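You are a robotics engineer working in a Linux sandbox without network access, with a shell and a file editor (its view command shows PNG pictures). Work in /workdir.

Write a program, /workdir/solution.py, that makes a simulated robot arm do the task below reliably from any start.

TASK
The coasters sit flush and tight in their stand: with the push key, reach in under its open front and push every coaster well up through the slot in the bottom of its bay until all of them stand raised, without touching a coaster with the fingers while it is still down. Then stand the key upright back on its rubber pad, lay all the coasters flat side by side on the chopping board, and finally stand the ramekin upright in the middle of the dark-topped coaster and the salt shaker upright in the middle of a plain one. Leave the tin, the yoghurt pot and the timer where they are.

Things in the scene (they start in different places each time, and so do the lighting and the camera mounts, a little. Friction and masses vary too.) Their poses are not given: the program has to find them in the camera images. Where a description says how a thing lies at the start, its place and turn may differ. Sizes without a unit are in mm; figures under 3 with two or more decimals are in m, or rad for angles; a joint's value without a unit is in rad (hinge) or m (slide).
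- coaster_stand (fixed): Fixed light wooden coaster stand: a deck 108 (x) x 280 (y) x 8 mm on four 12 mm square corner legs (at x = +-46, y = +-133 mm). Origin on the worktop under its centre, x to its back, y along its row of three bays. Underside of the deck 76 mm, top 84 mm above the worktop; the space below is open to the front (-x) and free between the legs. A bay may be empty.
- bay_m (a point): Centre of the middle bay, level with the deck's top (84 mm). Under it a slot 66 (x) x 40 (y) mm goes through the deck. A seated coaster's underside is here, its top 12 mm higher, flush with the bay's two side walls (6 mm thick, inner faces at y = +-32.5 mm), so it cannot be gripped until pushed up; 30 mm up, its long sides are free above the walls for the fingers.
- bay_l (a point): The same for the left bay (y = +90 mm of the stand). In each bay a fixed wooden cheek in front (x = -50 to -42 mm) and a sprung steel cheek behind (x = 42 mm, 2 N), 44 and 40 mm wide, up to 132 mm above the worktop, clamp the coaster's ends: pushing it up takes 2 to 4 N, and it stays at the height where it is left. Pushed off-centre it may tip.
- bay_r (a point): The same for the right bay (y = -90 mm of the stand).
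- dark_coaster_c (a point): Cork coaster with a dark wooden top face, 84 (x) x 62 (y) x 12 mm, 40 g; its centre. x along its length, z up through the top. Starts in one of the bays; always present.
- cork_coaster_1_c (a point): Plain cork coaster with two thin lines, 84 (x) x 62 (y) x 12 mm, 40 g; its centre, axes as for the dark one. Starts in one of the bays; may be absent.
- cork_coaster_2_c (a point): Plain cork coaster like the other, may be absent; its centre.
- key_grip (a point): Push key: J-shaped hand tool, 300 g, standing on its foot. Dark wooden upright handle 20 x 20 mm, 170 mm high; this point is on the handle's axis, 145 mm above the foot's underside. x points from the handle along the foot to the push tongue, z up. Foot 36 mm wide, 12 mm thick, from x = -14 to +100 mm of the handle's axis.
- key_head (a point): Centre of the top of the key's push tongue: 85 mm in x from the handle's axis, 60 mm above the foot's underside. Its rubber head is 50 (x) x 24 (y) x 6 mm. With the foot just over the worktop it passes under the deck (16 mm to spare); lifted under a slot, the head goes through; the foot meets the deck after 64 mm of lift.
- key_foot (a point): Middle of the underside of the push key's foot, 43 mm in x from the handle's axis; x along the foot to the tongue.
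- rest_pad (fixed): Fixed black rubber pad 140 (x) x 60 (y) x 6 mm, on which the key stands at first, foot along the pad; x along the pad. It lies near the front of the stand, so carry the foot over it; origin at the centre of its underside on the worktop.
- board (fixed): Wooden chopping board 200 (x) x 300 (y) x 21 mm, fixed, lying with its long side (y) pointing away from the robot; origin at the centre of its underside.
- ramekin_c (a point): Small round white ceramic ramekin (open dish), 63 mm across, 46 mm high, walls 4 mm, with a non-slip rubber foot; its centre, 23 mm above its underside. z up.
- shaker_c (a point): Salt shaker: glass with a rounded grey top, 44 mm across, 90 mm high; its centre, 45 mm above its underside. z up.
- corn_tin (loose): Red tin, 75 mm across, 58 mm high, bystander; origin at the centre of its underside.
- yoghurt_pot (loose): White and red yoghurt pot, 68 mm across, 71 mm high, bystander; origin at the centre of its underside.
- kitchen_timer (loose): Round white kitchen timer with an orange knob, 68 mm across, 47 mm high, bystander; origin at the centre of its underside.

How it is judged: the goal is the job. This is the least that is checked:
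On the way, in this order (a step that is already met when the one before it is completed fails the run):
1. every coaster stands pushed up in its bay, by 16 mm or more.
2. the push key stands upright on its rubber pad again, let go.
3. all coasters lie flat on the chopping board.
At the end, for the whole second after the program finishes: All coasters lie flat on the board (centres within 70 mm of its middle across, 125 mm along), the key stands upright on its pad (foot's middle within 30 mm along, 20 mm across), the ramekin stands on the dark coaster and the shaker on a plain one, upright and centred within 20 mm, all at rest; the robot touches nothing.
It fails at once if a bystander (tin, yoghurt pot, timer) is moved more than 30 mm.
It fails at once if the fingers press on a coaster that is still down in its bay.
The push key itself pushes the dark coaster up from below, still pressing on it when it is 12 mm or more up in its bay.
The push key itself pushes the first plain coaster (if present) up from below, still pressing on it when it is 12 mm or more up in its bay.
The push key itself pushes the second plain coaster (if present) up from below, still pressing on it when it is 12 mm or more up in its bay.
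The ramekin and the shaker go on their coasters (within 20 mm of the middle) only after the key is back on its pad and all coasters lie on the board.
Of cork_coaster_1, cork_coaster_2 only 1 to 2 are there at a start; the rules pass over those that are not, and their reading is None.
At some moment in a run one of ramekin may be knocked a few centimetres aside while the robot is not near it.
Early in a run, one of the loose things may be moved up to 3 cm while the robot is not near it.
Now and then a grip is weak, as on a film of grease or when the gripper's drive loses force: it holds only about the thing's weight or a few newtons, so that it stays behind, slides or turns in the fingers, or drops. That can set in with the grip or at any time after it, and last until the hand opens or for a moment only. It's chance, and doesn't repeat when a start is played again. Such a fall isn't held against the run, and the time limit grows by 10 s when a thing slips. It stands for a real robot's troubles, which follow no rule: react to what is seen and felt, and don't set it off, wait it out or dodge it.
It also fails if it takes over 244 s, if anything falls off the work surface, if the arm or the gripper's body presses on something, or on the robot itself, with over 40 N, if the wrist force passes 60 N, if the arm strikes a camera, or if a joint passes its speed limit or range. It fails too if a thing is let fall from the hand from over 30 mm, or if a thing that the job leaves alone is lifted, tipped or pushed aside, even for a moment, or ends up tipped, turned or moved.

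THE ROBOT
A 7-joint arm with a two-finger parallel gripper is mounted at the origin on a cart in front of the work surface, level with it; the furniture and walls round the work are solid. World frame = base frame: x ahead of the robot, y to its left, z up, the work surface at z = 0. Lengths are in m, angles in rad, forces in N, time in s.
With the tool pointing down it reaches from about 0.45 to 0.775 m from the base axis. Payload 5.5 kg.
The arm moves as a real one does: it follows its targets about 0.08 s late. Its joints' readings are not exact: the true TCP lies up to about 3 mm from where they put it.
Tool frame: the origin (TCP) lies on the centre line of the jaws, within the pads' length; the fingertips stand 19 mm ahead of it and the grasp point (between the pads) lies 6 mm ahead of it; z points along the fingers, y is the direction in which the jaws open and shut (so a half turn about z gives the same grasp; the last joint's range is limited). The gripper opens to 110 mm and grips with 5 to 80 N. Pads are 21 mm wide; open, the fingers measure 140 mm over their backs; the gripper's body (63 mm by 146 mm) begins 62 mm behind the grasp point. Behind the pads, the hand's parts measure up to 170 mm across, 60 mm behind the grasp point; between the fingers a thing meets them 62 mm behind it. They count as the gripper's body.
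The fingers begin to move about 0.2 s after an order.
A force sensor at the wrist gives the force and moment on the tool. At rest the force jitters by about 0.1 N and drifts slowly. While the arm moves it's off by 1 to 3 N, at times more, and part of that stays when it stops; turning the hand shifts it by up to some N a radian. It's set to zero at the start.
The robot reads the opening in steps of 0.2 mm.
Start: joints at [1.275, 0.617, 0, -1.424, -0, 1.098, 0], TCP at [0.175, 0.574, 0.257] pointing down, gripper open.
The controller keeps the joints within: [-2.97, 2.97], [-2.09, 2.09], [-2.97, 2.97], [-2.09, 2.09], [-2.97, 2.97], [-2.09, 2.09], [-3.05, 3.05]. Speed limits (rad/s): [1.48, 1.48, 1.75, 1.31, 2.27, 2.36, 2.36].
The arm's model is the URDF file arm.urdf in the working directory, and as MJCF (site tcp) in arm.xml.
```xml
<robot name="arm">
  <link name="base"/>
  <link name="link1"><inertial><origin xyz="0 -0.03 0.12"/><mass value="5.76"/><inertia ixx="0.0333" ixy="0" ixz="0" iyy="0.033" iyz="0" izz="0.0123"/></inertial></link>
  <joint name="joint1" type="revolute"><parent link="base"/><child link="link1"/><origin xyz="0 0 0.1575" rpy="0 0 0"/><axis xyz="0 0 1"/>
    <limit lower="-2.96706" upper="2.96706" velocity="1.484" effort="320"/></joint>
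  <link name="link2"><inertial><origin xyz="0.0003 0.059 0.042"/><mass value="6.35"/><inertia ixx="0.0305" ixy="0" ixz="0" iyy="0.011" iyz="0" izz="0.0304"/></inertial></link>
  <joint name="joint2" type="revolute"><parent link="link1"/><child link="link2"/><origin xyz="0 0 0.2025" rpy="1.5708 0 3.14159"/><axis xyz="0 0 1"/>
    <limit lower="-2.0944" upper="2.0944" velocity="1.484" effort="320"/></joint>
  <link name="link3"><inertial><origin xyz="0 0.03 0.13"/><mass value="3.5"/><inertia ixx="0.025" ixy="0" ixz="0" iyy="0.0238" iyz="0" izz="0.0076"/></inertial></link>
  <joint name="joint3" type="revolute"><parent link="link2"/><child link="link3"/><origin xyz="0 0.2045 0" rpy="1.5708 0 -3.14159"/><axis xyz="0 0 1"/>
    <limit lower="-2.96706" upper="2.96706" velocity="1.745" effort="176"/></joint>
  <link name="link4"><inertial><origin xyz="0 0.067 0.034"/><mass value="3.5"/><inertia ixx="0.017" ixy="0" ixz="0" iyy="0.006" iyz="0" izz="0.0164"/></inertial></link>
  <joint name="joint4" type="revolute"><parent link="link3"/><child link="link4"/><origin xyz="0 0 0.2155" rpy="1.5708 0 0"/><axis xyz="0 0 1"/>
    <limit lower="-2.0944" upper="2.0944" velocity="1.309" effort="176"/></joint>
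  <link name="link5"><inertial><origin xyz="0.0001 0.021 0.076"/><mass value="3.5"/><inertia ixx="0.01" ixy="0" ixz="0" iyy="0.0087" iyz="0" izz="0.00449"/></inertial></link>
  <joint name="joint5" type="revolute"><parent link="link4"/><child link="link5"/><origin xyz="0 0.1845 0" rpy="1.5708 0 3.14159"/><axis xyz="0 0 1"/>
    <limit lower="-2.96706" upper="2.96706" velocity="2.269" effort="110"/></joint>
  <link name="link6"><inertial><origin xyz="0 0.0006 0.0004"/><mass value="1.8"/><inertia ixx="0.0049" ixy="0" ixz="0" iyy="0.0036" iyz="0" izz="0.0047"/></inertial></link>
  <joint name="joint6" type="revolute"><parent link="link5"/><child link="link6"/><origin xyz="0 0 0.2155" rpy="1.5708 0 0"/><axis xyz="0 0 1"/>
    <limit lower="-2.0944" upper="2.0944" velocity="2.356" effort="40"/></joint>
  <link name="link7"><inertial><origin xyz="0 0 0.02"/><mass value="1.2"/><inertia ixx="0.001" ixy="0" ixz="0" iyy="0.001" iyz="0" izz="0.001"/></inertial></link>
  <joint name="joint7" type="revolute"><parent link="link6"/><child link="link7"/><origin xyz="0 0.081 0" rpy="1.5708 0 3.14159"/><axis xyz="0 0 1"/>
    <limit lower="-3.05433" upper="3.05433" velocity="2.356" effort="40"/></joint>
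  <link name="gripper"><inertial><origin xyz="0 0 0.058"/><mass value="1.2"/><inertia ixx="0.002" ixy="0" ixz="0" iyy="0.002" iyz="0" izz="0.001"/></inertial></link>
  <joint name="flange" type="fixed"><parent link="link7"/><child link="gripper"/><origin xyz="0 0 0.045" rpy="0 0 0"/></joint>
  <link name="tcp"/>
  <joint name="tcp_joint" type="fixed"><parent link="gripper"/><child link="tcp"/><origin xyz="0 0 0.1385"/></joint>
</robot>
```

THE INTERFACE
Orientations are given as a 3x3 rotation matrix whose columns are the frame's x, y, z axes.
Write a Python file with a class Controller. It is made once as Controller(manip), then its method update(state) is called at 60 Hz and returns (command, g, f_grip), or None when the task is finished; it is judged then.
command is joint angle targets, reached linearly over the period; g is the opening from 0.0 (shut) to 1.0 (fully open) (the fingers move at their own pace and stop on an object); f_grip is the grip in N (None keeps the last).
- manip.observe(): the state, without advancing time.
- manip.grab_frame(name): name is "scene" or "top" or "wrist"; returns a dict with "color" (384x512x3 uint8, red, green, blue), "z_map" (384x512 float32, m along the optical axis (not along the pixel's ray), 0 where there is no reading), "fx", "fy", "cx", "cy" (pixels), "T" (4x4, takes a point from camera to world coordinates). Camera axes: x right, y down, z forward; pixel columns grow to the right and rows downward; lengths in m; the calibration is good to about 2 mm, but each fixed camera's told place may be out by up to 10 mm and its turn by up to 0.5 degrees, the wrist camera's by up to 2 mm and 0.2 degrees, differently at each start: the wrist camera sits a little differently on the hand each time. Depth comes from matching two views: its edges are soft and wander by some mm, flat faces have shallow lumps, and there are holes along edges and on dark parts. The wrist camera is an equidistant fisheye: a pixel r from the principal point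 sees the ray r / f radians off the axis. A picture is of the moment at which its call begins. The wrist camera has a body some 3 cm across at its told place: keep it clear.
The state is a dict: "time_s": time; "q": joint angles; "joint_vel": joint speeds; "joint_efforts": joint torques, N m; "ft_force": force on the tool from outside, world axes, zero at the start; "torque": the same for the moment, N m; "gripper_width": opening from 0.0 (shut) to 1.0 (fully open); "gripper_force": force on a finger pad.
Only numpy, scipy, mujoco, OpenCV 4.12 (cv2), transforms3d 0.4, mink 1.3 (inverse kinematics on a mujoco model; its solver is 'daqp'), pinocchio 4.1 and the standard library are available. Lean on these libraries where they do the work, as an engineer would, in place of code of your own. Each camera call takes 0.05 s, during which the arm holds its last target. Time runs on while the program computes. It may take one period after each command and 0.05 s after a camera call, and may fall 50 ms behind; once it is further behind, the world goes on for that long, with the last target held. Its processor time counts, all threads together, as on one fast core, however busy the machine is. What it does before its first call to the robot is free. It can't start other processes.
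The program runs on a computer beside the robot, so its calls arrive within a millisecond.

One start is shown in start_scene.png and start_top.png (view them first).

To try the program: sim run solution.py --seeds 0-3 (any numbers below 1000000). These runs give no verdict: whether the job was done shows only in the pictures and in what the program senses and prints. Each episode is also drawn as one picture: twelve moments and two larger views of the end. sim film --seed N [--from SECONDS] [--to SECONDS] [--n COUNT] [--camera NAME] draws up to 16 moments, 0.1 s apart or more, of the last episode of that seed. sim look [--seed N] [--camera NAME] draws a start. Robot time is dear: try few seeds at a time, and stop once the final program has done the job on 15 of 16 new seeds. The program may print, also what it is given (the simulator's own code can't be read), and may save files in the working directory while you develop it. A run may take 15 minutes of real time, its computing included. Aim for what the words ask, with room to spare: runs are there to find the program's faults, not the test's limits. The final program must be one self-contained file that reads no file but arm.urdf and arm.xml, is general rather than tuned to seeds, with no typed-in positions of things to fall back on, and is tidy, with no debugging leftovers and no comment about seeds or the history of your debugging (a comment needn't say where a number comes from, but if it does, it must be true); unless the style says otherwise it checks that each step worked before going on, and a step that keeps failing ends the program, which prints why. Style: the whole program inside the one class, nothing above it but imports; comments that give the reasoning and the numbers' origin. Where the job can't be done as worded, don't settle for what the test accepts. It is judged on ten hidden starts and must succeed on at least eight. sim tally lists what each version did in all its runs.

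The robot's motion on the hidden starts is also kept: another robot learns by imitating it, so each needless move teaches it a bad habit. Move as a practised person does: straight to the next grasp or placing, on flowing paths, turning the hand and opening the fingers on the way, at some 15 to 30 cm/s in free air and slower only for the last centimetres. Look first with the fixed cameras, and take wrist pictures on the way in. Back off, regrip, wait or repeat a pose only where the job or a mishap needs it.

View /workdir/start_scene.png

View /workdir/start_top.png

```bash
cd /workdir; ls -la; cat arm.xml; sim --help; nproc; python3 -V
```

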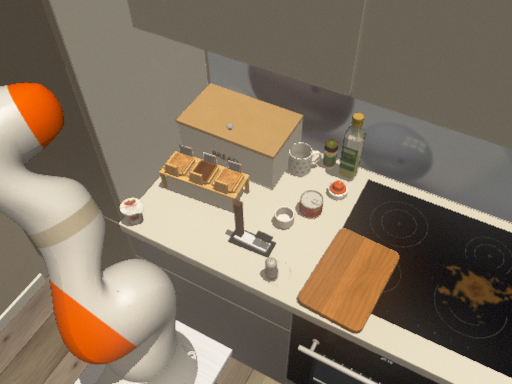

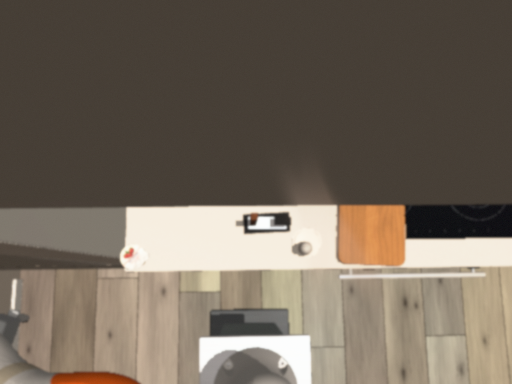

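```text
total 500
drwxr-xr-x  3 agent agent   4096 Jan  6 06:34 .
drwxr-xr-x 23 root  root    4096 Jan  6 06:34 ..
-rw-r--r--  1 agent agent   3287 Jan  1  1970 arm.urdf
-rw-r--r--  1 agent agent   2241 Jan  1  1970 arm.xml
drwxr-xr-x  2 agent agent   4096 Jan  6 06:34 pics
-rw-r--r--  1 agent agent 293313 Jan  1  1970 start_scene.png
-rw-r--r--  1 agent agent 193670 Jan  1  1970 start_top.png
<mujoco model="arm">
  <compiler angle="radian" eulerseq="XYZ"/>
  <worldbody>
    <body name="link1" pos="0 0 0.1575" euler="0 0 0">
      <joint name="joint1" axis="0 0 1" range="-2.96706 2.96706" armature="6.61"/>
      <inertial pos="0 -0.03 0.12" mass="5.76" fullinertia="0.0333 0.033 0.0123 0 0 0"/>
      <body name="link2" pos="0 0 0.2025" euler="1.5708 0 3.14159">
        <joint name="joint2" axis="0 0 1" range="-2.0944 2.0944" armature="6.61"/>
        <inertial pos="0.0003 0.059 0.042" mass="6.35" fullinertia="0.0305 0.011 0.0304 0 0 0"/>
        <body name="link3" pos="0 0.2045 0" euler="1.5708 0 -3.14159">
          <joint name="joint3" axis="0 0 1" range="-2.96706 2.96706" armature="3.13"/>
          <inertial pos="0 0.03 0.13" mass="3.5" fullinertia="0.025 0.0238 0.0076 0 0 0"/>
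          <body name="link4" pos="0 0 0.2155" euler="1.5708 0 0">
            <joint name="joint4" axis="0 0 1" range="-2.0944 2.0944" armature="3.13"/>
            <inertial pos="0 0.067 0.034" mass="3.5" fullinertia="0.017 0.006 0.0164 0 0 0"/>
            <body name="link5" pos="0 0.1845 0" euler="1.5708 0 3.14159">
              <joint name="joint5" axis="0 0 1" range="-2.96706 2.96706" armature="1.76"/>
              <inertial pos="0.0001 0.021 0.076" mass="3.5" fullinertia="0.01 0.0087 0.00449 0 0 0"/>
              <body name="link6" pos="0 0 0.2155" euler="1.5708 0 0">
                <joint name="joint6" axis="0 0 1" range="-2.0944 2.0944" armature="0.514"/>
                <inertial pos="0 0.0006 0.0004" mass="1.8" fullinertia="0.0049 0.0036 0.0047 0 0 0"/>
                <body name="link7" pos="0 0.081 0" euler="1.5708 0 3.14159">
                  <joint name="joint7" axis="0 0 1" range="-3.05433 3.05433" armature="0.504"/>
                  <inertial pos="0 0 0.02" mass="1.2" fullinertia="0.001 0.001 0.001 0 0 0"/>
                  <body name="gripper" pos="0 0 0.045" euler="0 0 0">
                    <inertial pos="0 0 0.058" mass="1.2" diaginertia="0.002 0.002 0.001"/>
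                    <site name="tcp" pos="0 0 0.1385"/>
                  </body>
                </body>
              </body>
            </body>
          </body>
        </body>
      </body>
    </body>
  </worldbody>
</mujoco>usage: sim [-h] {run,look,film,tally} ...

positional arguments:
  {run,look,film,tally}

options:
  -h, --help            show this help message and exit
4
Python 3.13.15
```

```bash
cd /workdir; for c in run look film tally; do sim $c --help; done; for s in 1 2 3 4 5 6; do sim look --seed $s; done; ls pics
```

```text
usage: sim run [-h] [--seeds SEEDS] [--film] program

positional arguments:
  program

options:
  -h, --help     show this help message and exit
  --seeds SEEDS
  --film
usage: sim look [-h] [--seed SEED] [--camera CAMERA]

options:
  -h, --help       show this help message and exit
  --seed SEED
  --camera CAMERA
usage: sim film [-h] [--seed SEED] [--from START] [--to STOP] [--n N]
                [--camera CAMERA]

options:
  -h, --help       show this help message and exit
  --seed SEED
  --from START
  --to STOP
  --n N
  --camera CAMERA
usage: sim tally [-h] [program]

positional arguments:
  program

options:
  -h, --help  show this help message and exit
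picture: /workdir/pics/look_1.png
picture: /workdir/pics/look_2.png
picture: /workdir/pics/look_3.png
picture: /workdir/pics/look_4.png
picture: /workdir/pics/look_5.png
picture: /workdir/pics/look_6.png
look_1.png
look_2.png
look_3.png
look_4.png
look_5.png
look_6.png
```

View /workdir/pics/look_1.png

View /workdir/pics/look_2.png

View /workdir/pics/look_3.png

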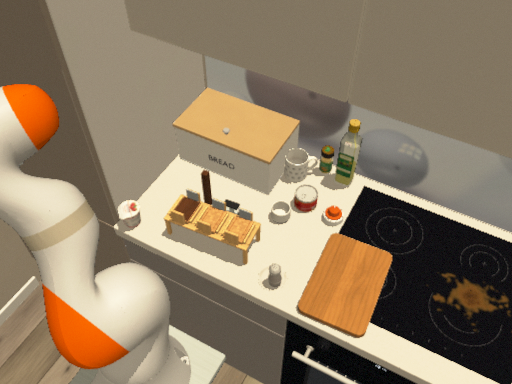

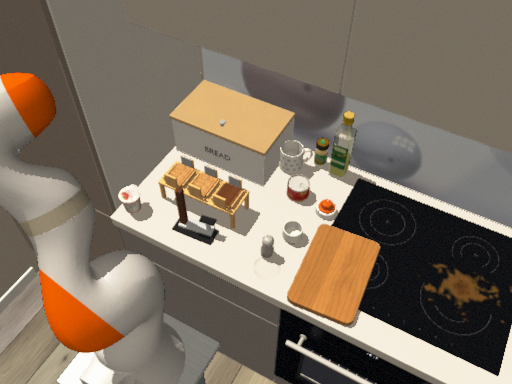

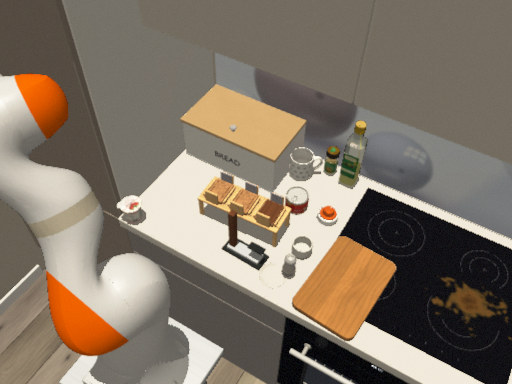

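```bash
cd /workdir; for s in 7 8 9 10 11 12 13 14 15 16; do sim look --seed $s >/dev/null; done; python3 -c "
import cv2,numpy as np
ims=[cv2.imread(f'pics/look_{s}.png')[70:350,100:420] for s in range(1,17)]
ims=[cv2.resize(i,None,fx=1.5,fy=1.5,interpolation=cv2.INTER_CUBIC) for i in ims]
cv2.imwrite('pics/m.png',np.vstack([np.hstack(ims[i*4:i*4+4]) for i in range(4)]))"; sim look --seed 1 --camera wrist
```

View /workdir/pics/m.png

```text
picture: /workdir/pics/look_17.png
```

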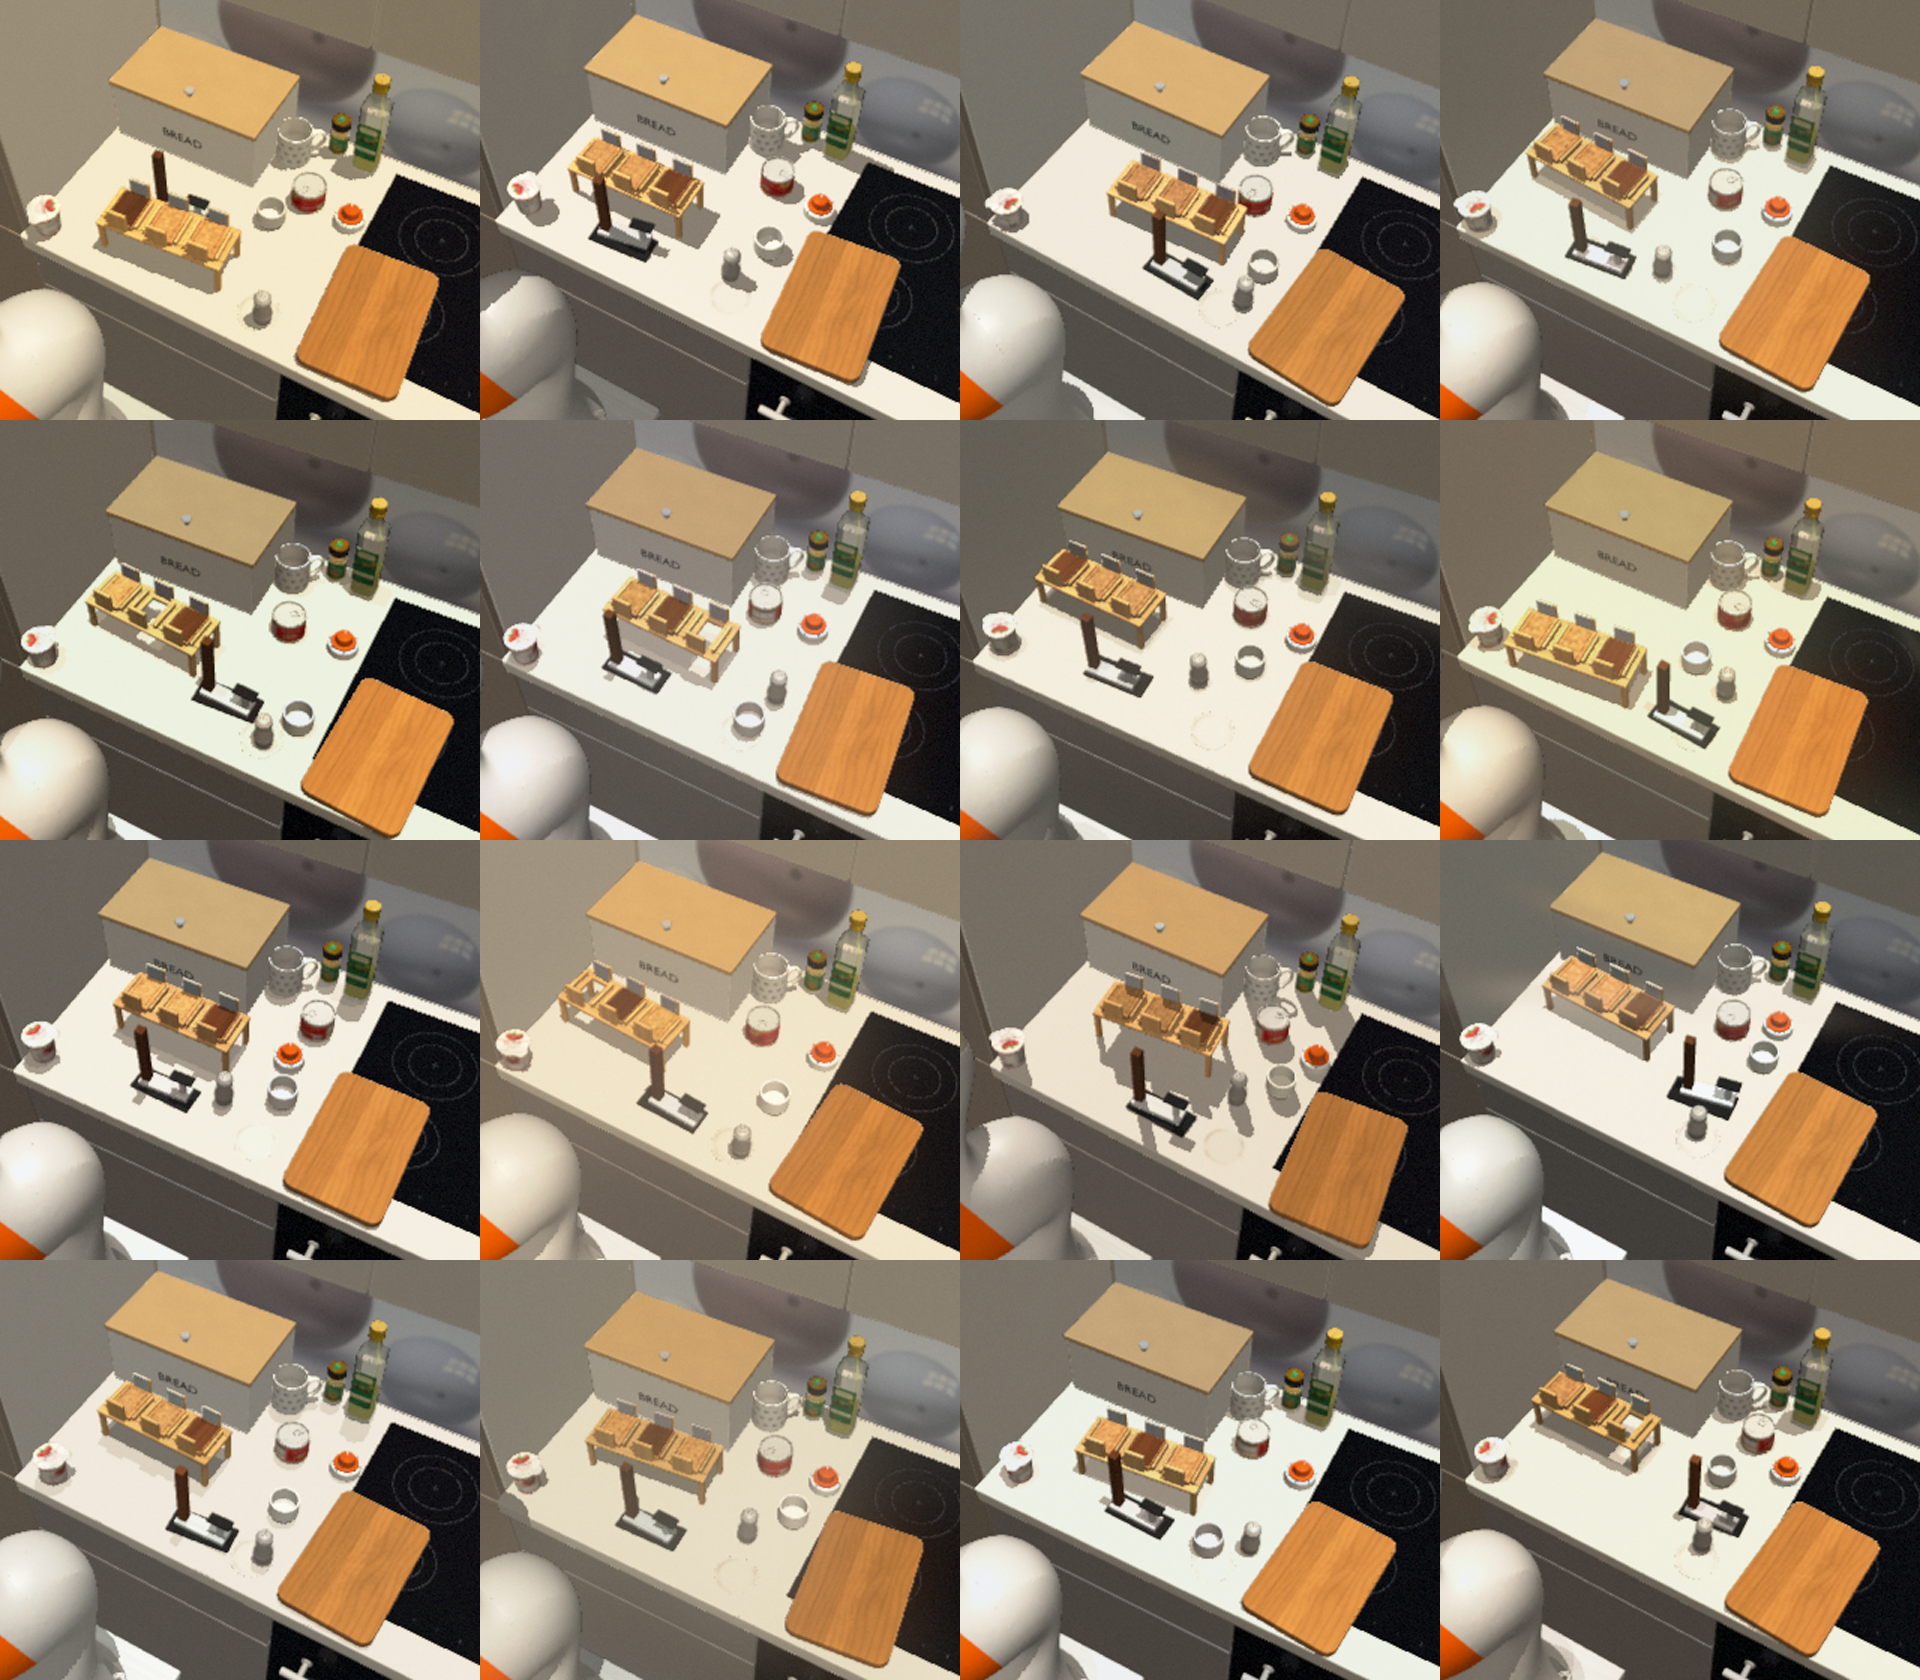

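```bash
cd /workdir; mkdir -p data dev; cat > dev/probe0.py <<'E'
import pickle, time, os
import numpy as np
class Controller:
    def __init__(s, m):
        s.m=m
    def update(s, st):
        fr={n:s.m.grab_frame(n) for n in ("scene","top","wrist")}
        fr['scene2']=s.m.grab_frame('scene')
        fr['scene3']=s.m.grab_frame('scene')
        fr['st']=st
        fn=f'data/p0_{time.time():.3f}.pkl'
        pickle.dump(fr,open(fn,'wb'))
        print(fn, os.getcwd(), st)
        for n in ("scene","top","wrist"):
            print(n,{k:np.round(v,4) for k,v in fr[n].items() if k not in('color','z_map')})
        return None
E
sim run dev/probe0.py --seeds 1; ls data
```

View /workdir/pics/look_17.png

```text
seed 1: ran (1.55 s)
  peaks (forces smoothed over 0.04 s; joint_speed as a share of its limit): {'wrist_N': 0.04, 'joint_speed': 0.0}
  printed:
    data/p0_1799217374.922.pkl /workdir {'time_s': 0.0, 'q': array([ 1.27500089e+00,  6.17302434e-01,  1.12176768e-06, -1.42440311e+00,
            1.48840687e-06,  1.09830196e+00, -2.12812865e-06]), 'joint_vel': array([-0.00095319,  0.00046902,  0.00103266,  0.00134787,  0.00079109,
            0.00117039,  0.00036466]), 'joint_efforts': array([-2.19549843e-02, -6.02587466e+01, -5.18238900e-01,  2.47228648e+01,
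           -6.14388493e-01,  9.18992294e-03,  2.05219120e-02]), 'ft_force': array([0., 0., 0.]), 'torque': array([ 0.00427548, -0.00978209,  0.00289413]), 'gripper_force': 0.0, 'gripper_width': 1.000153846153846}
    scene {'fx': np.float64(511.4637), 'fy': np.float64(511.4637), 'cx': np.float64(253.7556), 'cy': np.float64(198.8172), 'T': array([[ 0.4841, -0.674 ,  0.558 , -0.2942],
           [-0.875 , -0.3693,  0.3129, -0.4981],
           [-0.0048, -0.6397, -0.7686,  1.3226],
           [ 0.    ,  0.    ,  0.    ,  1.    ]])}
    top {'fx': np.float64(477.5113), 'fy': np.float64(477.5113), 'cx': np.float64(258.0832), 'cy': np.float64(190.9843), 'T': array([[-0.0188, -0.9873,  0.1576,  0.3337],
           [-0.9987,  0.0111, -0.05  ,  0.0499],
           [ 0.0476, -0.1584, -0.9862,  1.397 ],
           [ 0.    ,  0.    ,  0.    ,  1.    ]])}
    wrist {'fx': np.float64(340.9707), 'fy': np.float64(340.9707), 'cx': np.float64(257.6586), 'cy': np.float64(192.368), 'T': array([[ 9.569e-01, -2.777e-01, -8.470e-02,  1.801e-01],
           [-2.903e-01, -9.148e-01, -2.808e-01,  6.507e-01],
           [ 5.000e-04,  2.933e-01, -9.560e-01,  3.748e-01],
           [ 0.000e+00,  0.000e+00,  0.000e+00,  1.000e+00]])}
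1 run
p0_1799217374.922.pkl
```

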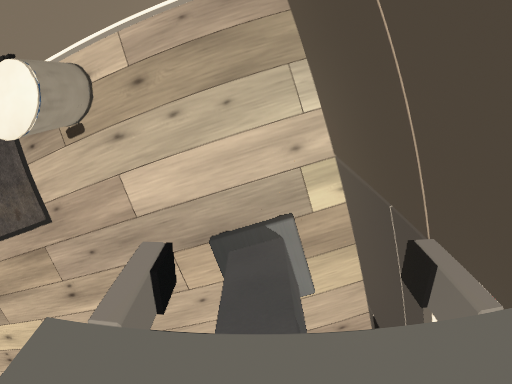

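```bash
cd /workdir; rm data/*; sed -i '/print(/d;/for n in ("scene","top","wrist"):$/d' dev/probe0.py; sed -i 's/        return None/        print(fn)\n        return None/' dev/probe0.py; sim run dev/probe0.py --seeds 0-23 > dev/p0.log; python3 - <<'E'
import re,os
t=open('dev/p0.log').read()
for s,f in re.findall(r'seed (\d+):.*?(data/p0_[\d.]+pkl)',t,re.S): os.rename(f,f'data/s{s}.pkl')
E
ls data
cat > dev/u.py <<'E'
import pickle,numpy as np,cv2
def cloud(f,fish=False):
    z=f['z_map'];v,u=np.mgrid[:384,:512]
    x=(u-f['cx'])/f['fx'];y=(v-f['cy'])/f['fy']
    if fish:
        r=np.hypot(x,y)+1e-9;k=np.tan(r)/r;x=x*k;y=y*k
    P=np.stack([x*z,y*z,z],-1)@f['T'][:3,:3].T+f['T'][:3,3]
    return P,z>0
def ortho(P,ok,C,x0=.2,x1=1.1,y0=-.6,y1=.7,res=.001,zmax=.45,r=1):
    ok=ok&(P[...,2]<zmax)&(P[...,2]>-.05)
    p=P[ok];c=C[ok];o=np.argsort(p[:,2]);p=p[o];c=c[o]
    H=int((x1-x0)/res);W=int((y1-y0)/res)
    im=np.zeros((H,W,3),np.uint8)+np.uint8([60,0,60])
    i=((x1-p[:,0])/res).astype(int);j=((y1-p[:,1])/res).astype(int)
    for a,b,cc in zip(i,j,c):
        if 0<=a<H and 0<=b<W: im[max(a-r,0):a+r+1,max(b-r,0):b+r+1]=cc
    for x in np.arange(np.ceil(x0*10)/10,x1,.1):
        a=int((x1-x)/res);im[a:a+1,::4]=(0,255,255);cv2.putText(im,f'{x:.1f}',(0,a),0,.4,(0,255,255))
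    for y in np.arange(np.ceil(y0*10)/10,y1,.1):
        b=int((y1-y)/res);im[::4,b:b+1]=(0,255,255);cv2.putText(im,f'{y:.1f}',(b,12),0,.4,(0,255,255))
    return im
E
cd dev; python3 - <<'E'
from u import *
d=pickle.load(open('../data/s0.pkl','rb'))
f=d['scene'];P,ok=cloud(f)
im=ortho(P,ok,f['color'])
hc=cv2.applyColorMap(np.clip((P[...,2]+.02)/.2*255,0,255).astype(np.uint8),cv2.COLORMAP_TURBO);hc[~ok]=0
cv2.imwrite('../pics/a.png',im[...,::-1])
cv2.imwrite('../pics/b.png',np.hstack([cv2.resize(a[70:350,100:420],None,fx=3,fy=3,interpolation=0) for a in (f['color'][...,::-1],hc)]))
f=d['top'];P,ok=cloud(f)
for v in range(0,230,15):print(v,np.round(P[v,256],3))
f=d['scene'];P,ok=cloud(f)
for v in range(0,130,8):print(v,np.round(P[v,300],3),np.round(P[v,100],3),np.round(P[v,180],3))
E
```

View /workdir/pics/a.png

View /workdir/pics/b.png

```text
s0.pkl
s1.pkl
s10.pkl
s11.pkl
s12.pkl
s13.pkl
s14.pkl
s15.pkl
s16.pkl
s17.pkl
s18.pkl
s19.pkl
s2.pkl
s20.pkl
s21.pkl
s22.pkl
s23.pkl
s3.pkl
s4.pkl
s5.pkl
s6.pkl
s7.pkl
s8.pkl
s9.pkl
0 [0.368 0.057 1.358]
15 [0.339 0.059 1.405]
30 [0.339 0.059 1.405]
45 [0.339 0.059 1.405]
60 [0.361 0.057 1.358]
75 [0.36  0.057 1.358]
90 [0.339 0.059 1.405]
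105 [0.357 0.057 1.356]
120 [0.339 0.059 1.405]
135 [0.339 0.059 1.405]
150 [0.353 0.057 1.352]
165 [0.353 0.056 1.345]
180 [0.353 0.056 1.336]
195 [0.353 0.055 1.324]
210 [0.339 0.059 1.405]
225 [0.481 0.003 0.133]
0 [ 0.601 -0.131  0.758] [0.547 0.382 0.661] [0.604 0.179 0.681]
8 [ 0.598 -0.133  0.741] [0.536 0.377 0.647] [0.601 0.181 0.661]
16 [ 0.6   -0.133  0.722] [0.528 0.377 0.629] [0.6   0.183 0.64 ]
24 [ 0.598 -0.135  0.704] [0.525 0.381 0.608] [0.603 0.19  0.614]
32 [ 0.602 -0.134  0.683] [0.518 0.382 0.588] [0.597 0.189 0.596]
40 [ 0.594 -0.138  0.668] [0.509 0.38  0.571] [0.826 0.372 0.382]
48 [ 0.593 -0.14   0.649] [0.495 0.373 0.558] [0.823 0.375 0.353]
56 [ 0.594 -0.14   0.628] [0.493 0.381 0.532] [0.815 0.374 0.328]
64 [ 0.597 -0.14   0.604] [0.487 0.383 0.51 ] [0.812 0.377 0.298]
72 [ 0.606 -0.138  0.575] [0.479 0.383 0.49 ] [0.808 0.379 0.268]
80 [ 0.926 -0.006  0.282] [0.466 0.378 0.475] [0.799 0.377 0.242]
88 [ 0.932 -0.006  0.246] [0.461 0.382 0.451] [0.789 0.375 0.215]
96 [ 0.926 -0.01   0.218] [0.455 0.385 0.426] [0.78  0.374 0.188]
104 [ 0.929 -0.01   0.182] [0.442 0.38  0.41 ] [0.765 0.368 0.166]
112 [ 0.931 -0.011  0.145] [0.432 0.378 0.39 ] [0.714 0.332 0.185]
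120 [ 0.921 -0.017  0.119] [0.423 0.379 0.367] [0.691 0.319 0.173]
128 [ 0.922 -0.018  0.081] [0.417 0.383 0.34 ] [0.697 0.33  0.127]
```

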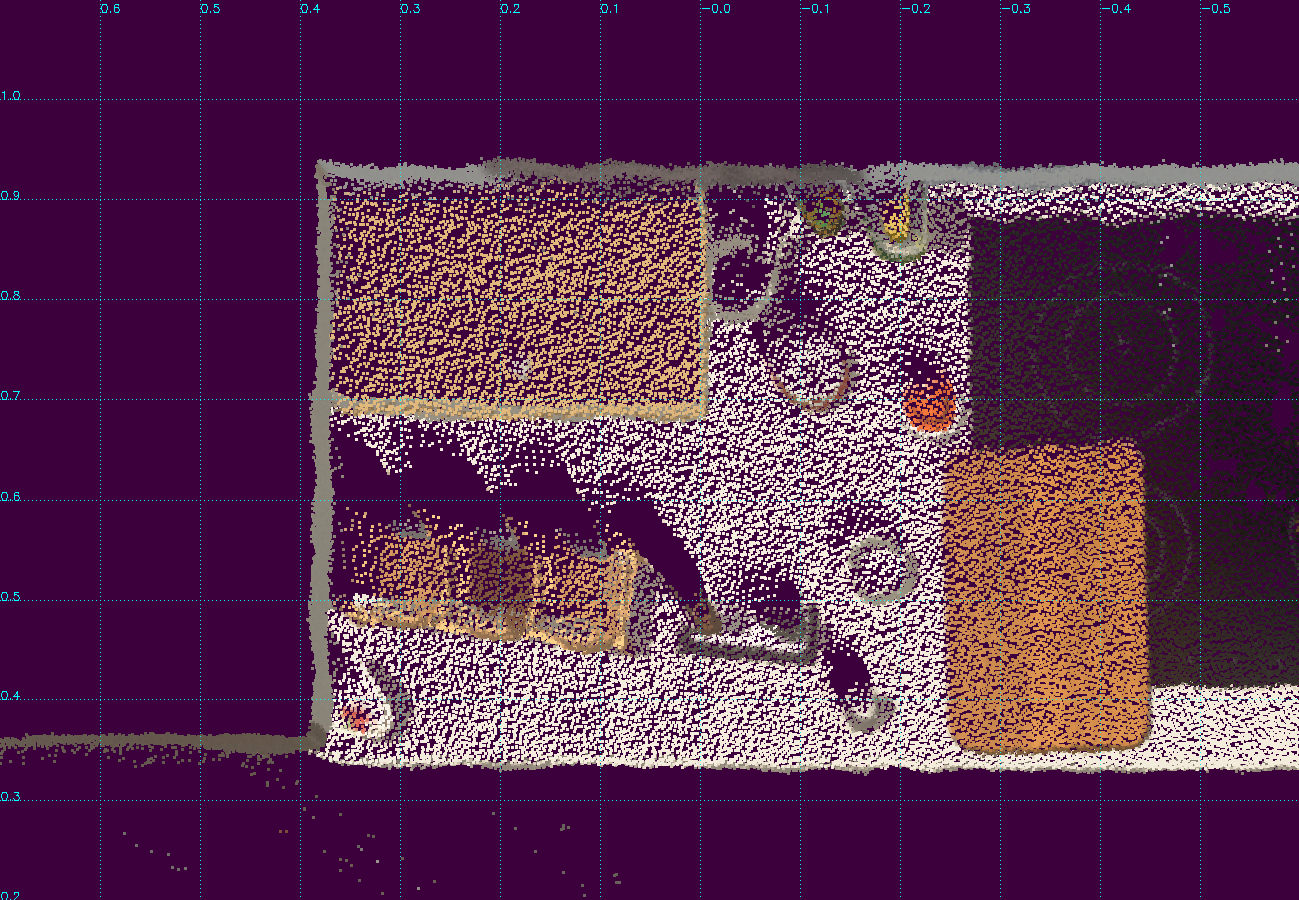

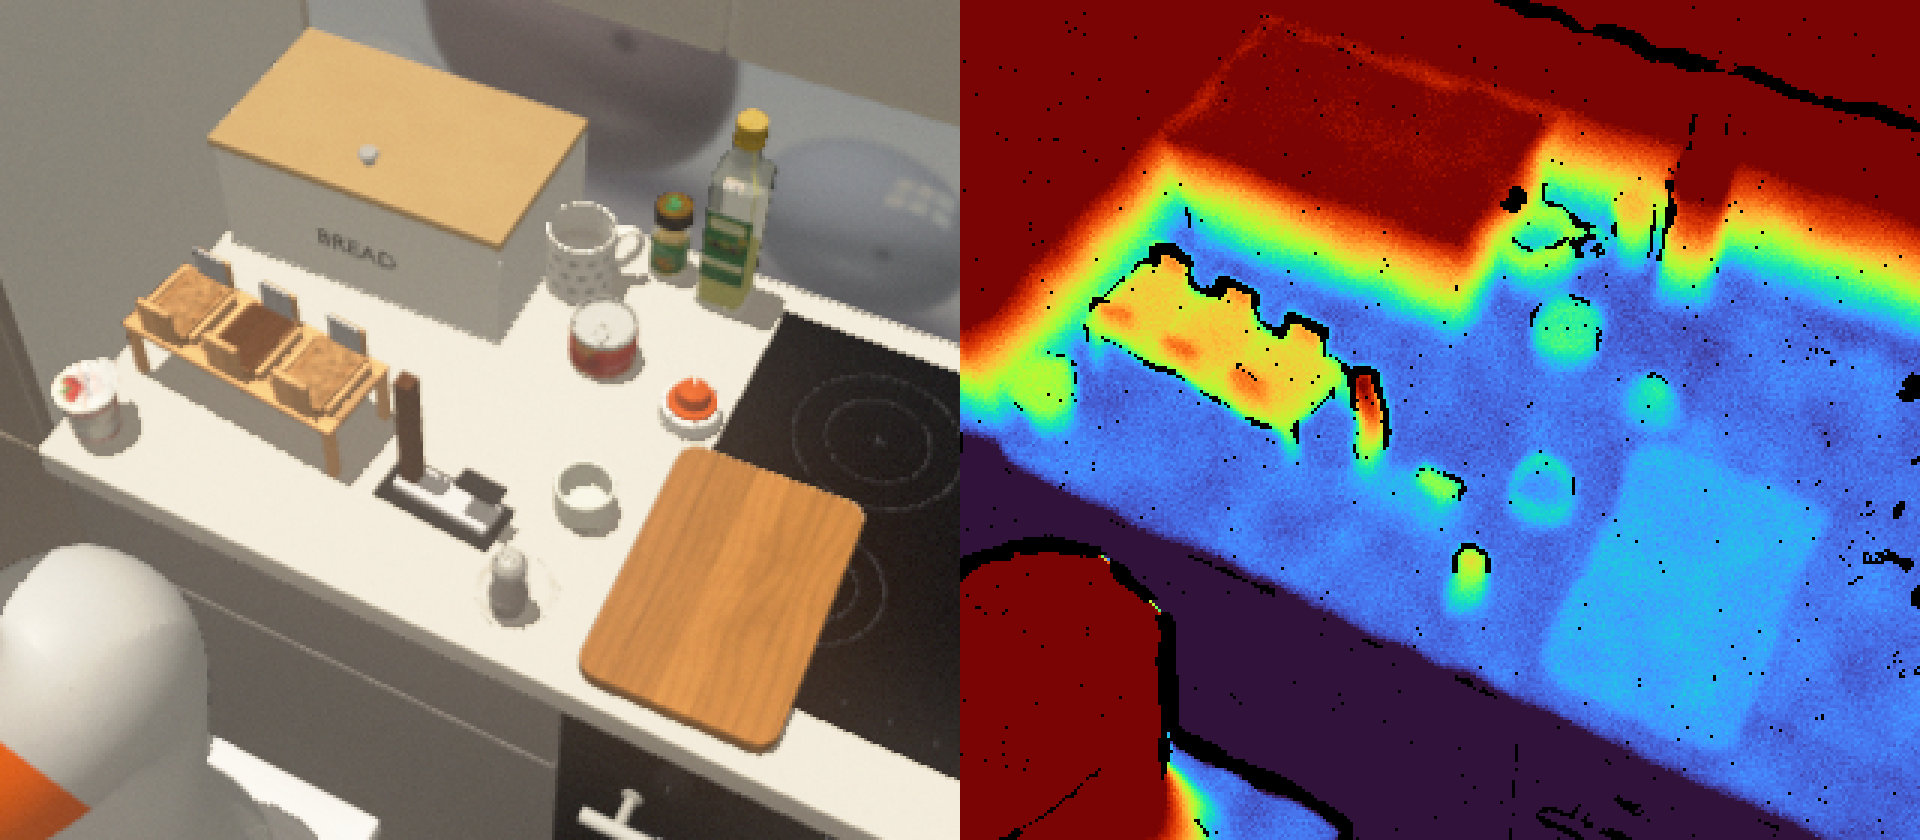

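```bash
cd /workdir/dev; cat >> u.py <<'E'
from scipy.spatial.transform import Rotation as Rot
def level(f):
    P,ok=cloud(f);p=P[ok];p=p[(p[:,0]>.37)&(p[:,0]<.88)&(p[:,1]<.33)&(p[:,1]>-.8)&(abs(p[:,2])<.05)]
    A=np.c_[p[:,:2],np.ones(len(p))];c=np.array([0,0,np.median(p[:,2])])
    for t in(.015,.008,.005,.005):
        m=abs(A@c-p[:,2])<t;c=np.linalg.lstsq(A[m],p[m,2],rcond=None)[0]
    R=Rot.from_rotvec([-c[1],c[0],0]).as_matrix();T=f['T'].copy();o=T[:3,3].copy()
    q=np.array([.5,0,.5*c[0]+c[2]]);q2=R@(q-o)+o
    T[:3,:3]=R@T[:3,:3];T[2,3]-=q2[2];g=dict(f);g['T']=T;return g,c
E
python3 - <<'E'
from u import *
ims=[]
for s in range(24):
    d=pickle.load(open(f'../data/s{s}.pkl','rb'))
    f,c=level(d['scene']);P,ok=cloud(f)
    p=P[ok]
    wy=np.median(p[(p[:,2]>.25)&(p[:,2]<.5)&(p[:,0]>.42)&(p[:,0]<.75)&(p[:,1]>.3),1])
    wx=np.median(p[(p[:,2]>.1)&(p[:,2]<.5)&(p[:,1]>.45)&(p[:,1]<.7)&(p[:,0]>.25),0])
    m=(p[:,2]>.45)&(p[:,0]>.55)&(p[:,0]<.65)&(abs(p[:,1])<.3)
    bx=np.median(p[(p[:,0]>.85)&(p[:,2]>.03)&(p[:,2]<.2)&(p[:,1]<-.3),0])
    print(s,np.round(c,4),np.round([wy,wx,np.median(p[m,0]),np.percentile(p[m,2],.3),bx],3))
    im=ortho(P,ok,f['color'],.28,.8,-.5,.42,.002,.25,0);im=cv2.dilate(im,np.ones((1,1)));cv2.putText(im,str(s),(30,40),0,.8,(255,255,255),2);ims.append(im)
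cv2.imwrite('../pics/a.png',np.vstack([np.hstack(ims[i*4:i*4+4]) for i in range(6)])[...,::-1])
E
```

View /workdir/pics/a.png

```text
0 [-0.0013  0.0005  0.009 ] [0.378 0.361 0.6   0.547 0.926]
1 [ 0.0114 -0.0018 -0.0046] [0.384 0.35  0.598 0.547 0.924]
2 [ 0.0085  0.0025 -0.0039] [0.39  0.349 0.593 0.55  0.922]
3 [ 0.0083 -0.0099  0.0009] [0.392 0.347 0.593 0.541 0.922]
4 [ 0.002  -0.0073  0.0002] [0.392 0.348 0.596 0.553 0.926]
5 [ 0.0032 -0.0079 -0.0034] [0.392 0.357 0.603 0.551 0.935]
6 [ 0.0087 -0.0042  0.0046] [0.393 0.353 0.6   0.552 0.932]
7 [ 0.0025 -0.0031  0.0031] [0.382 0.35  0.593 0.541 0.92 ]
8 [ 0.0067 -0.0091 -0.0001] [0.389 0.365 0.608 0.554 0.941]
9 [0.0112 0.0006 0.0039] [0.387 0.343 0.589 0.547 0.917]
10 [ 0.0088 -0.0001  0.0059] [0.387 0.356 0.599 0.551 0.926]
11 [ 0.0035 -0.0089 -0.0085] [0.392 0.347 0.594 0.552 0.926]
12 [ 0.0099 -0.0099 -0.0101] [0.392 0.356 0.601 0.556 0.929]
13 [ 0.0075 -0.0071  0.0076] [0.384 0.351 0.591 0.542 0.917]
14 [ 0.009  -0.0002  0.0063] [0.391 0.344 0.591 0.546 0.919]
15 [ 0.0052  0.0006 -0.0002] [0.376 0.356 0.598 0.549 0.925]
16 [ 0.009  -0.001  -0.0064] [0.388 0.359 0.601 0.545 0.929]
17 [ 0.0071 -0.0048 -0.0007] [0.397 0.352 0.602 0.553 0.933]
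18 [ 0.0081 -0.0007  0.0027] [0.376 0.357 0.599 0.545 0.923]
19 [-0.0017 -0.0058 -0.0021] [0.395 0.347 0.594 0.55  0.926]
20 [ 0.0105 -0.0068  0.0002] [0.381 0.355 0.599 0.554 0.928]
21 [ 0.0108 -0.0008  0.0083] [0.386 0.352 0.597 0.551 0.927]
22 [-0.003  -0.0051 -0.0085] [0.392 0.358 0.599 0.551 0.929]
23 [ 0.008  -0.0036 -0.0048] [0.389 0.354 0.598 0.556 0.927]
```

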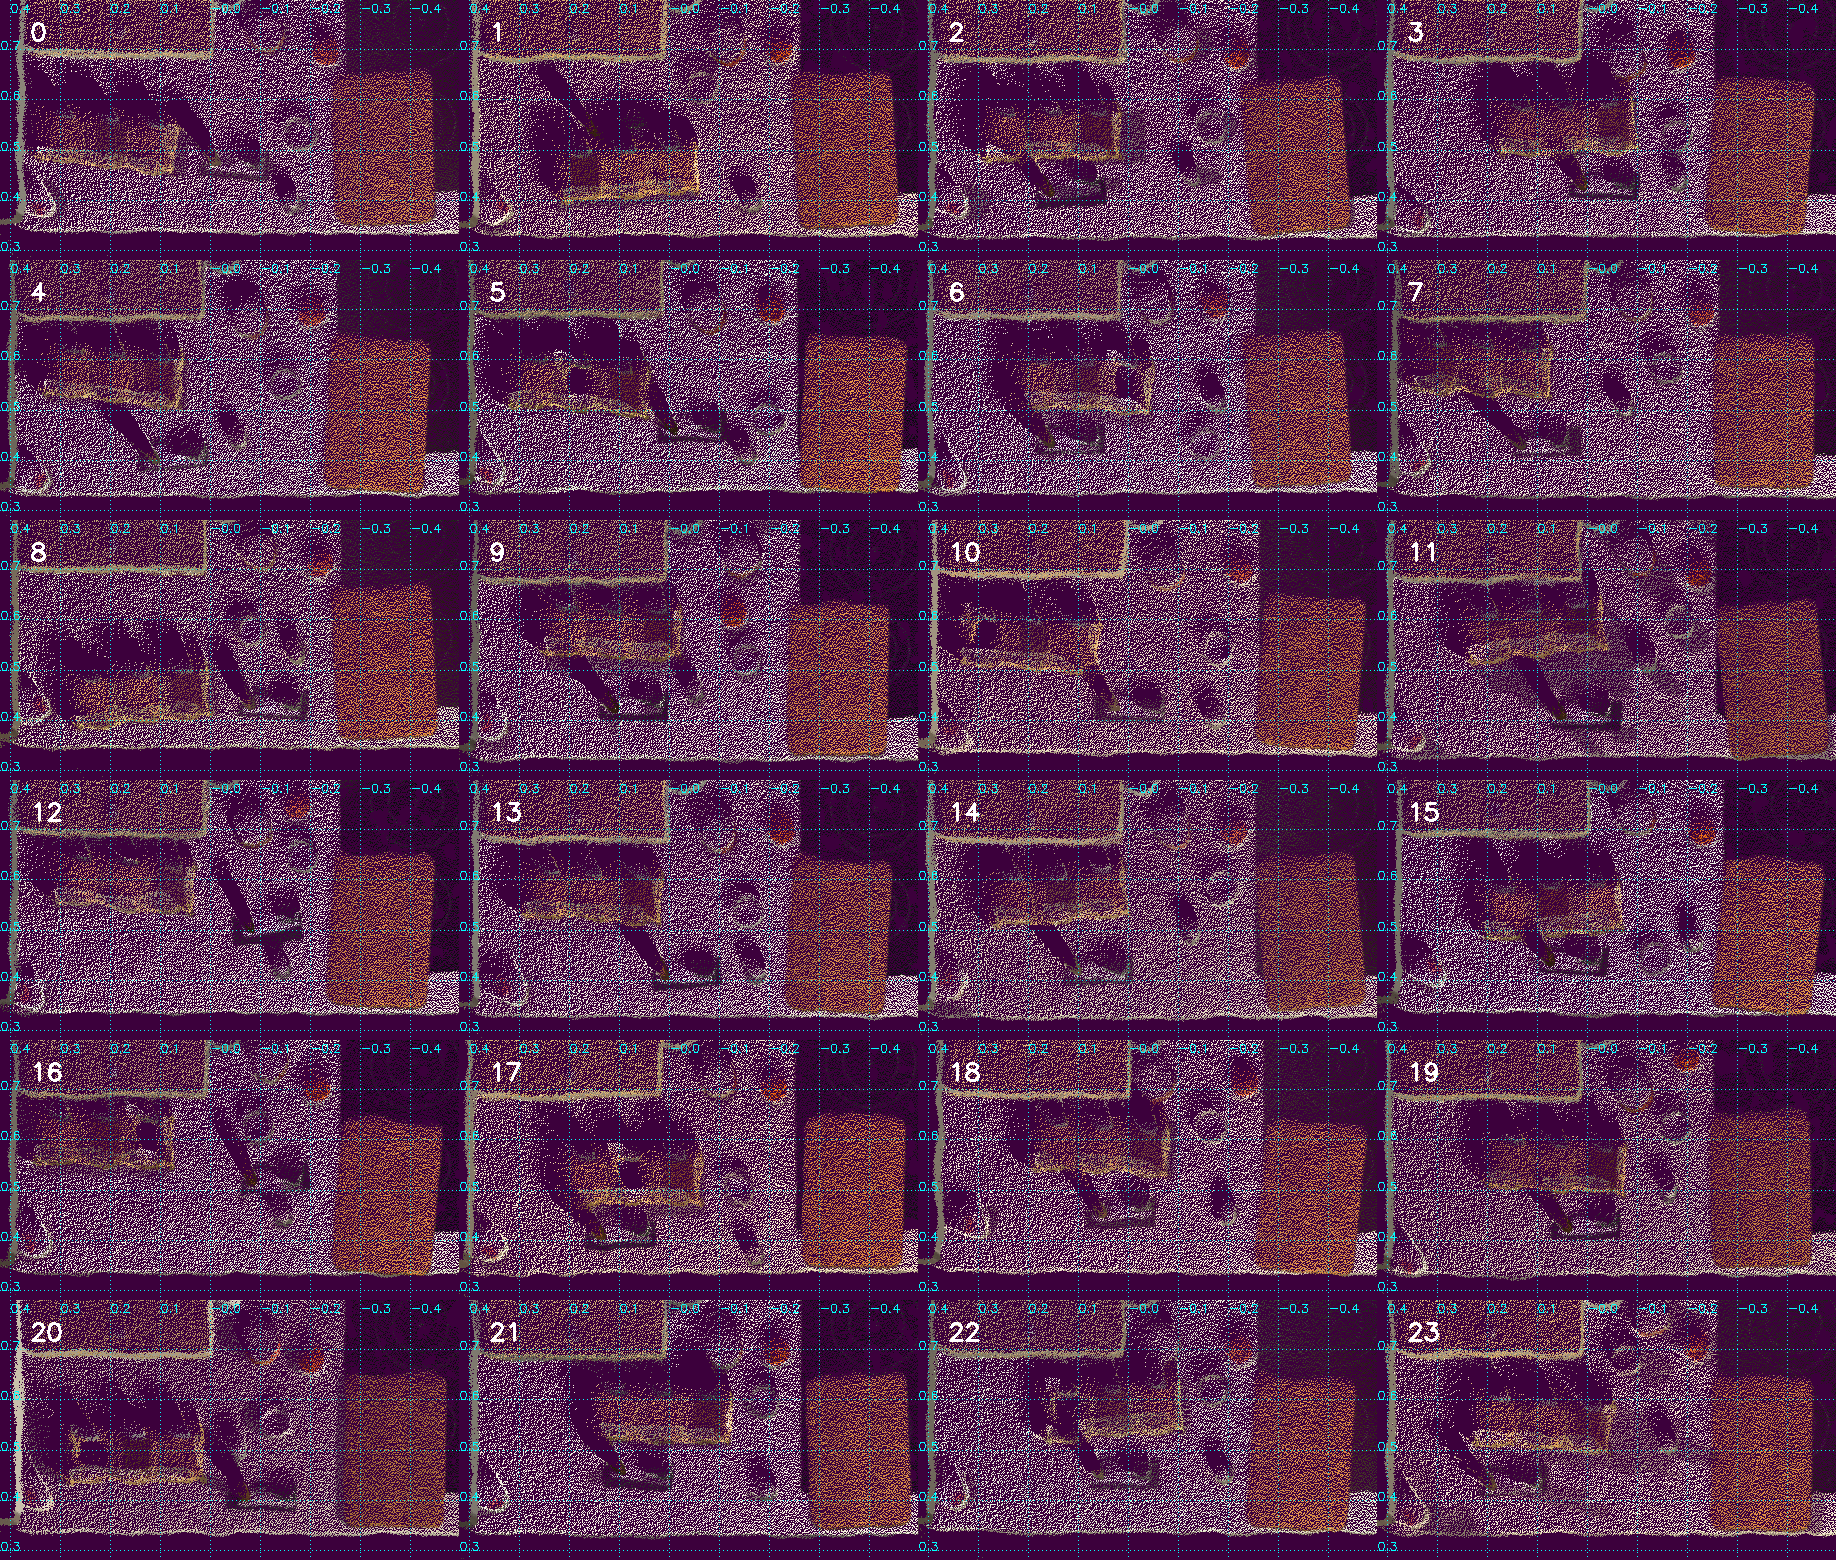

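```bash
cd /workdir/dev; python3 - <<'E'
from u import *
import mujoco
m=mujoco.MjModel.from_xml_path('../arm.xml');d=mujoco.MjData(m)
np.set_printoptions(precision=4,suppress=True)
for s in range(4):
    D=pickle.load(open(f'../data/s{s}.pkl','rb'))
    d.qpos[:]=D['st']['q'];mujoco.mj_kinematics(m,d)
    R=d.site_xmat[0].reshape(3,3);p=d.site_xpos[0];T=D['wrist']['T']
    if s==0: print(R,p,d.xmat[5].reshape(3,3),d.xpos[4:7])
    print(R.T@(T[:3,3]-p),(R.T@T[:3,:3]).ravel(),D['wrist']['fx'])
    a=D['scene']['z_map'];b=D['scene2']['z_map'];k=(a>0)&(b>0);print('temporal',np.median(abs(a-b)[k]),np.std(D['scene']['color'].astype(float)-D['scene2']['color']))
for s in range(24):
    D=pickle.load(open(f'../data/s{s}.pkl','rb'))
    f,c=level(D['scene']);P,ok=cloud(f);hsv=cv2.cvtColor(f['color'],cv2.COLOR_RGB2HSV)
    x,y,z=P.transpose(2,0,1);p=P[ok]
    wy=np.median(p[(p[:,2]>.25)&(p[:,2]<.5)&(p[:,0]>.42)&(p[:,0]<.75)&(p[:,1]>.3),1])
    wood=ok&(z>.065)&(z<.12)&(hsv[...,0]>8)&(hsv[...,0]<28)&(hsv[...,1]>95)&(hsv[...,2]>110)&(x>.3)&(x<.68)&(y<.39)
    n,l,st,_=cv2.connectedComponentsWithStats(cv2.dilate(wood.astype(np.uint8),np.ones((7,7))))
    k=wood&(l==1+st[1:,4].argmax());o=f['T'][:3,3];q=P[k];q=o+(q-o)*((.088-o[2])/(q[:,2]-o[2]))[:,None]
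    r=cv2.minAreaRect(q[:,:2].astype(np.float32))
    hk=ok&(z>.11)&(z<.19)&(hsv[...,2]<110)&(hsv[...,1]>70)&(hsv[...,0]<16)&(x>.3)&(x<.66)&(y<.35)&(y>-.3)
    print(s,np.round(r[0],3),np.round(r[1],3),round((r[2]+45)%90-45,1),'gap',round(wy-r[0][1]-.09,3),'key',np.median(P[hk],0),hk.sum())
E
```

```text
[[-0.2915 -0.9566  0.0005]
 [-0.9566  0.2915  0.0015]
 [-0.0016  0.     -1.    ]] [0.1749 0.5739 0.2565] [[ 0.1323  0.9566  0.2598]
 [ 0.434  -0.2915  0.8525]
 [ 0.8912 -0.     -0.4537]] [[0.0709 0.2326 0.7025]
 [0.1188 0.3898 0.6188]
 [0.1748 0.5735 0.521 ]]
[-0.0751  0.0174 -0.1182] [-0.0012  0.9555  0.2948 -1.     -0.0011 -0.0008 -0.0005 -0.2949  0.9555] 340.97071165520026
temporal 0.0035346746 2.104220540485963
[-0.0751  0.0174 -0.1182] [-0.0012  0.9555  0.2948 -1.     -0.001  -0.0008 -0.0005 -0.2948  0.9556] 340.97071165520026
temporal 0.0034360886 2.4428460204556486
[-0.0751  0.0174 -0.1182] [-0.0012  0.9555  0.2948 -1.     -0.001  -0.0008 -0.0004 -0.2948  0.9556] 340.97071165520026
temporal 0.0035123825 2.497485763992557
[-0.0751  0.0174 -0.1182] [-0.0012  0.9555  0.2948 -1.     -0.001  -0.0008 -0.0005 -0.2948  0.9555] 340.97071165520026
temporal 0.003455162 2.4223455505170066
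0 [0.515 0.196] [0.283 0.128] -7.3 gap 0.091 key [ 0.4745 -0.0129  0.1343] 81
1 [0.462 0.076] [0.135 0.284] 4.9 gap 0.219 key [0.5372 0.1513 0.1453] 79
2 [0.536 0.145] [0.134 0.281] 0.7 gap 0.154 key [0.4159 0.1534 0.1395] 71
3 [0.54  0.033] [0.282 0.128] -2.6 gap 0.269 key [0.4278 0.0064 0.1381] 78
4 [0.575 0.184] [0.279 0.137] -5.8 gap 0.118 key [0.3998 0.1114 0.1409] 35
5 [0.549 0.166] [0.289 0.128] -4.4 gap 0.136 key [ 0.4626 -0.0081  0.1361] 79
6 [0.551 0.079] [0.277 0.125] -2.5 gap 0.223 key [0.4346 0.155  0.1371] 91
7 [0.589 0.201] [0.28  0.137] -3.6 gap 0.091 key [0.4271 0.1324 0.1368] 75
8 [0.452 0.132] [0.136 0.276] 5.3 gap 0.167 key [ 0.426  -0.0807  0.1359] 14
9 [0.583 0.106] [0.279 0.139] -1.5 gap 0.191 key [0.4384 0.1093 0.1226] 149
10 [0.558 0.185] [0.277 0.14 ] -5.2 gap 0.112 key [0.4261 0.022  0.1372] 78
11 [0.585 0.099] [0.147 0.281] 7.7 gap 0.203 key [0.4095 0.0475 0.1415] 75
12 [0.599 0.163] [0.281 0.134] -5.7 gap 0.139 key [ 0.5034 -0.0816  0.1343] 55
13 [0.57  0.144] [0.276 0.142] -5.5 gap 0.15 key [0.41   0.0088 0.1322] 66
14 [0.575 0.134] [0.138 0.274] 5.6 gap 0.167 key [0.4196 0.0981 0.138 ] 70
15 [0.546 0.062] [0.135 0.275] 3.7 gap 0.224 key [0.4372 0.0717 0.1457] 90
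16 [0.609 0.207] [0.287 0.14 ] -1.6 gap 0.09 key [ 0.5164 -0.0868  0.1334] 56
17 [0.521 0.065] [0.283 0.123] -0.3 gap 0.241 key [0.4095 0.1359 0.136 ] 83
18 [0.588 0.048] [0.278 0.141] -1.2 gap 0.239 key [0.4539 0.0468 0.1338] 66
19 [0.554 0.054] [0.278 0.139] -3.7 gap 0.25 key [0.4261 0.0383 0.138 ] 100
20 [0.489 0.144] [0.13  0.282] 0.2 gap 0.148 key [ 0.4049 -0.0732  0.146 ] 111
21 [0.567 0.009] [0.28  0.125] -1.3 gap 0.287 key [0.4666 0.091  0.1227] 126
22 [0.581 0.026] [0.139 0.277] 6.4 gap 0.276 key [0.4491 0.0543 0.1636] 6
23 [0.559 0.077] [0.282 0.141] -3.3 gap 0.222 key [0.4304 0.1894 0.1362] 82
```

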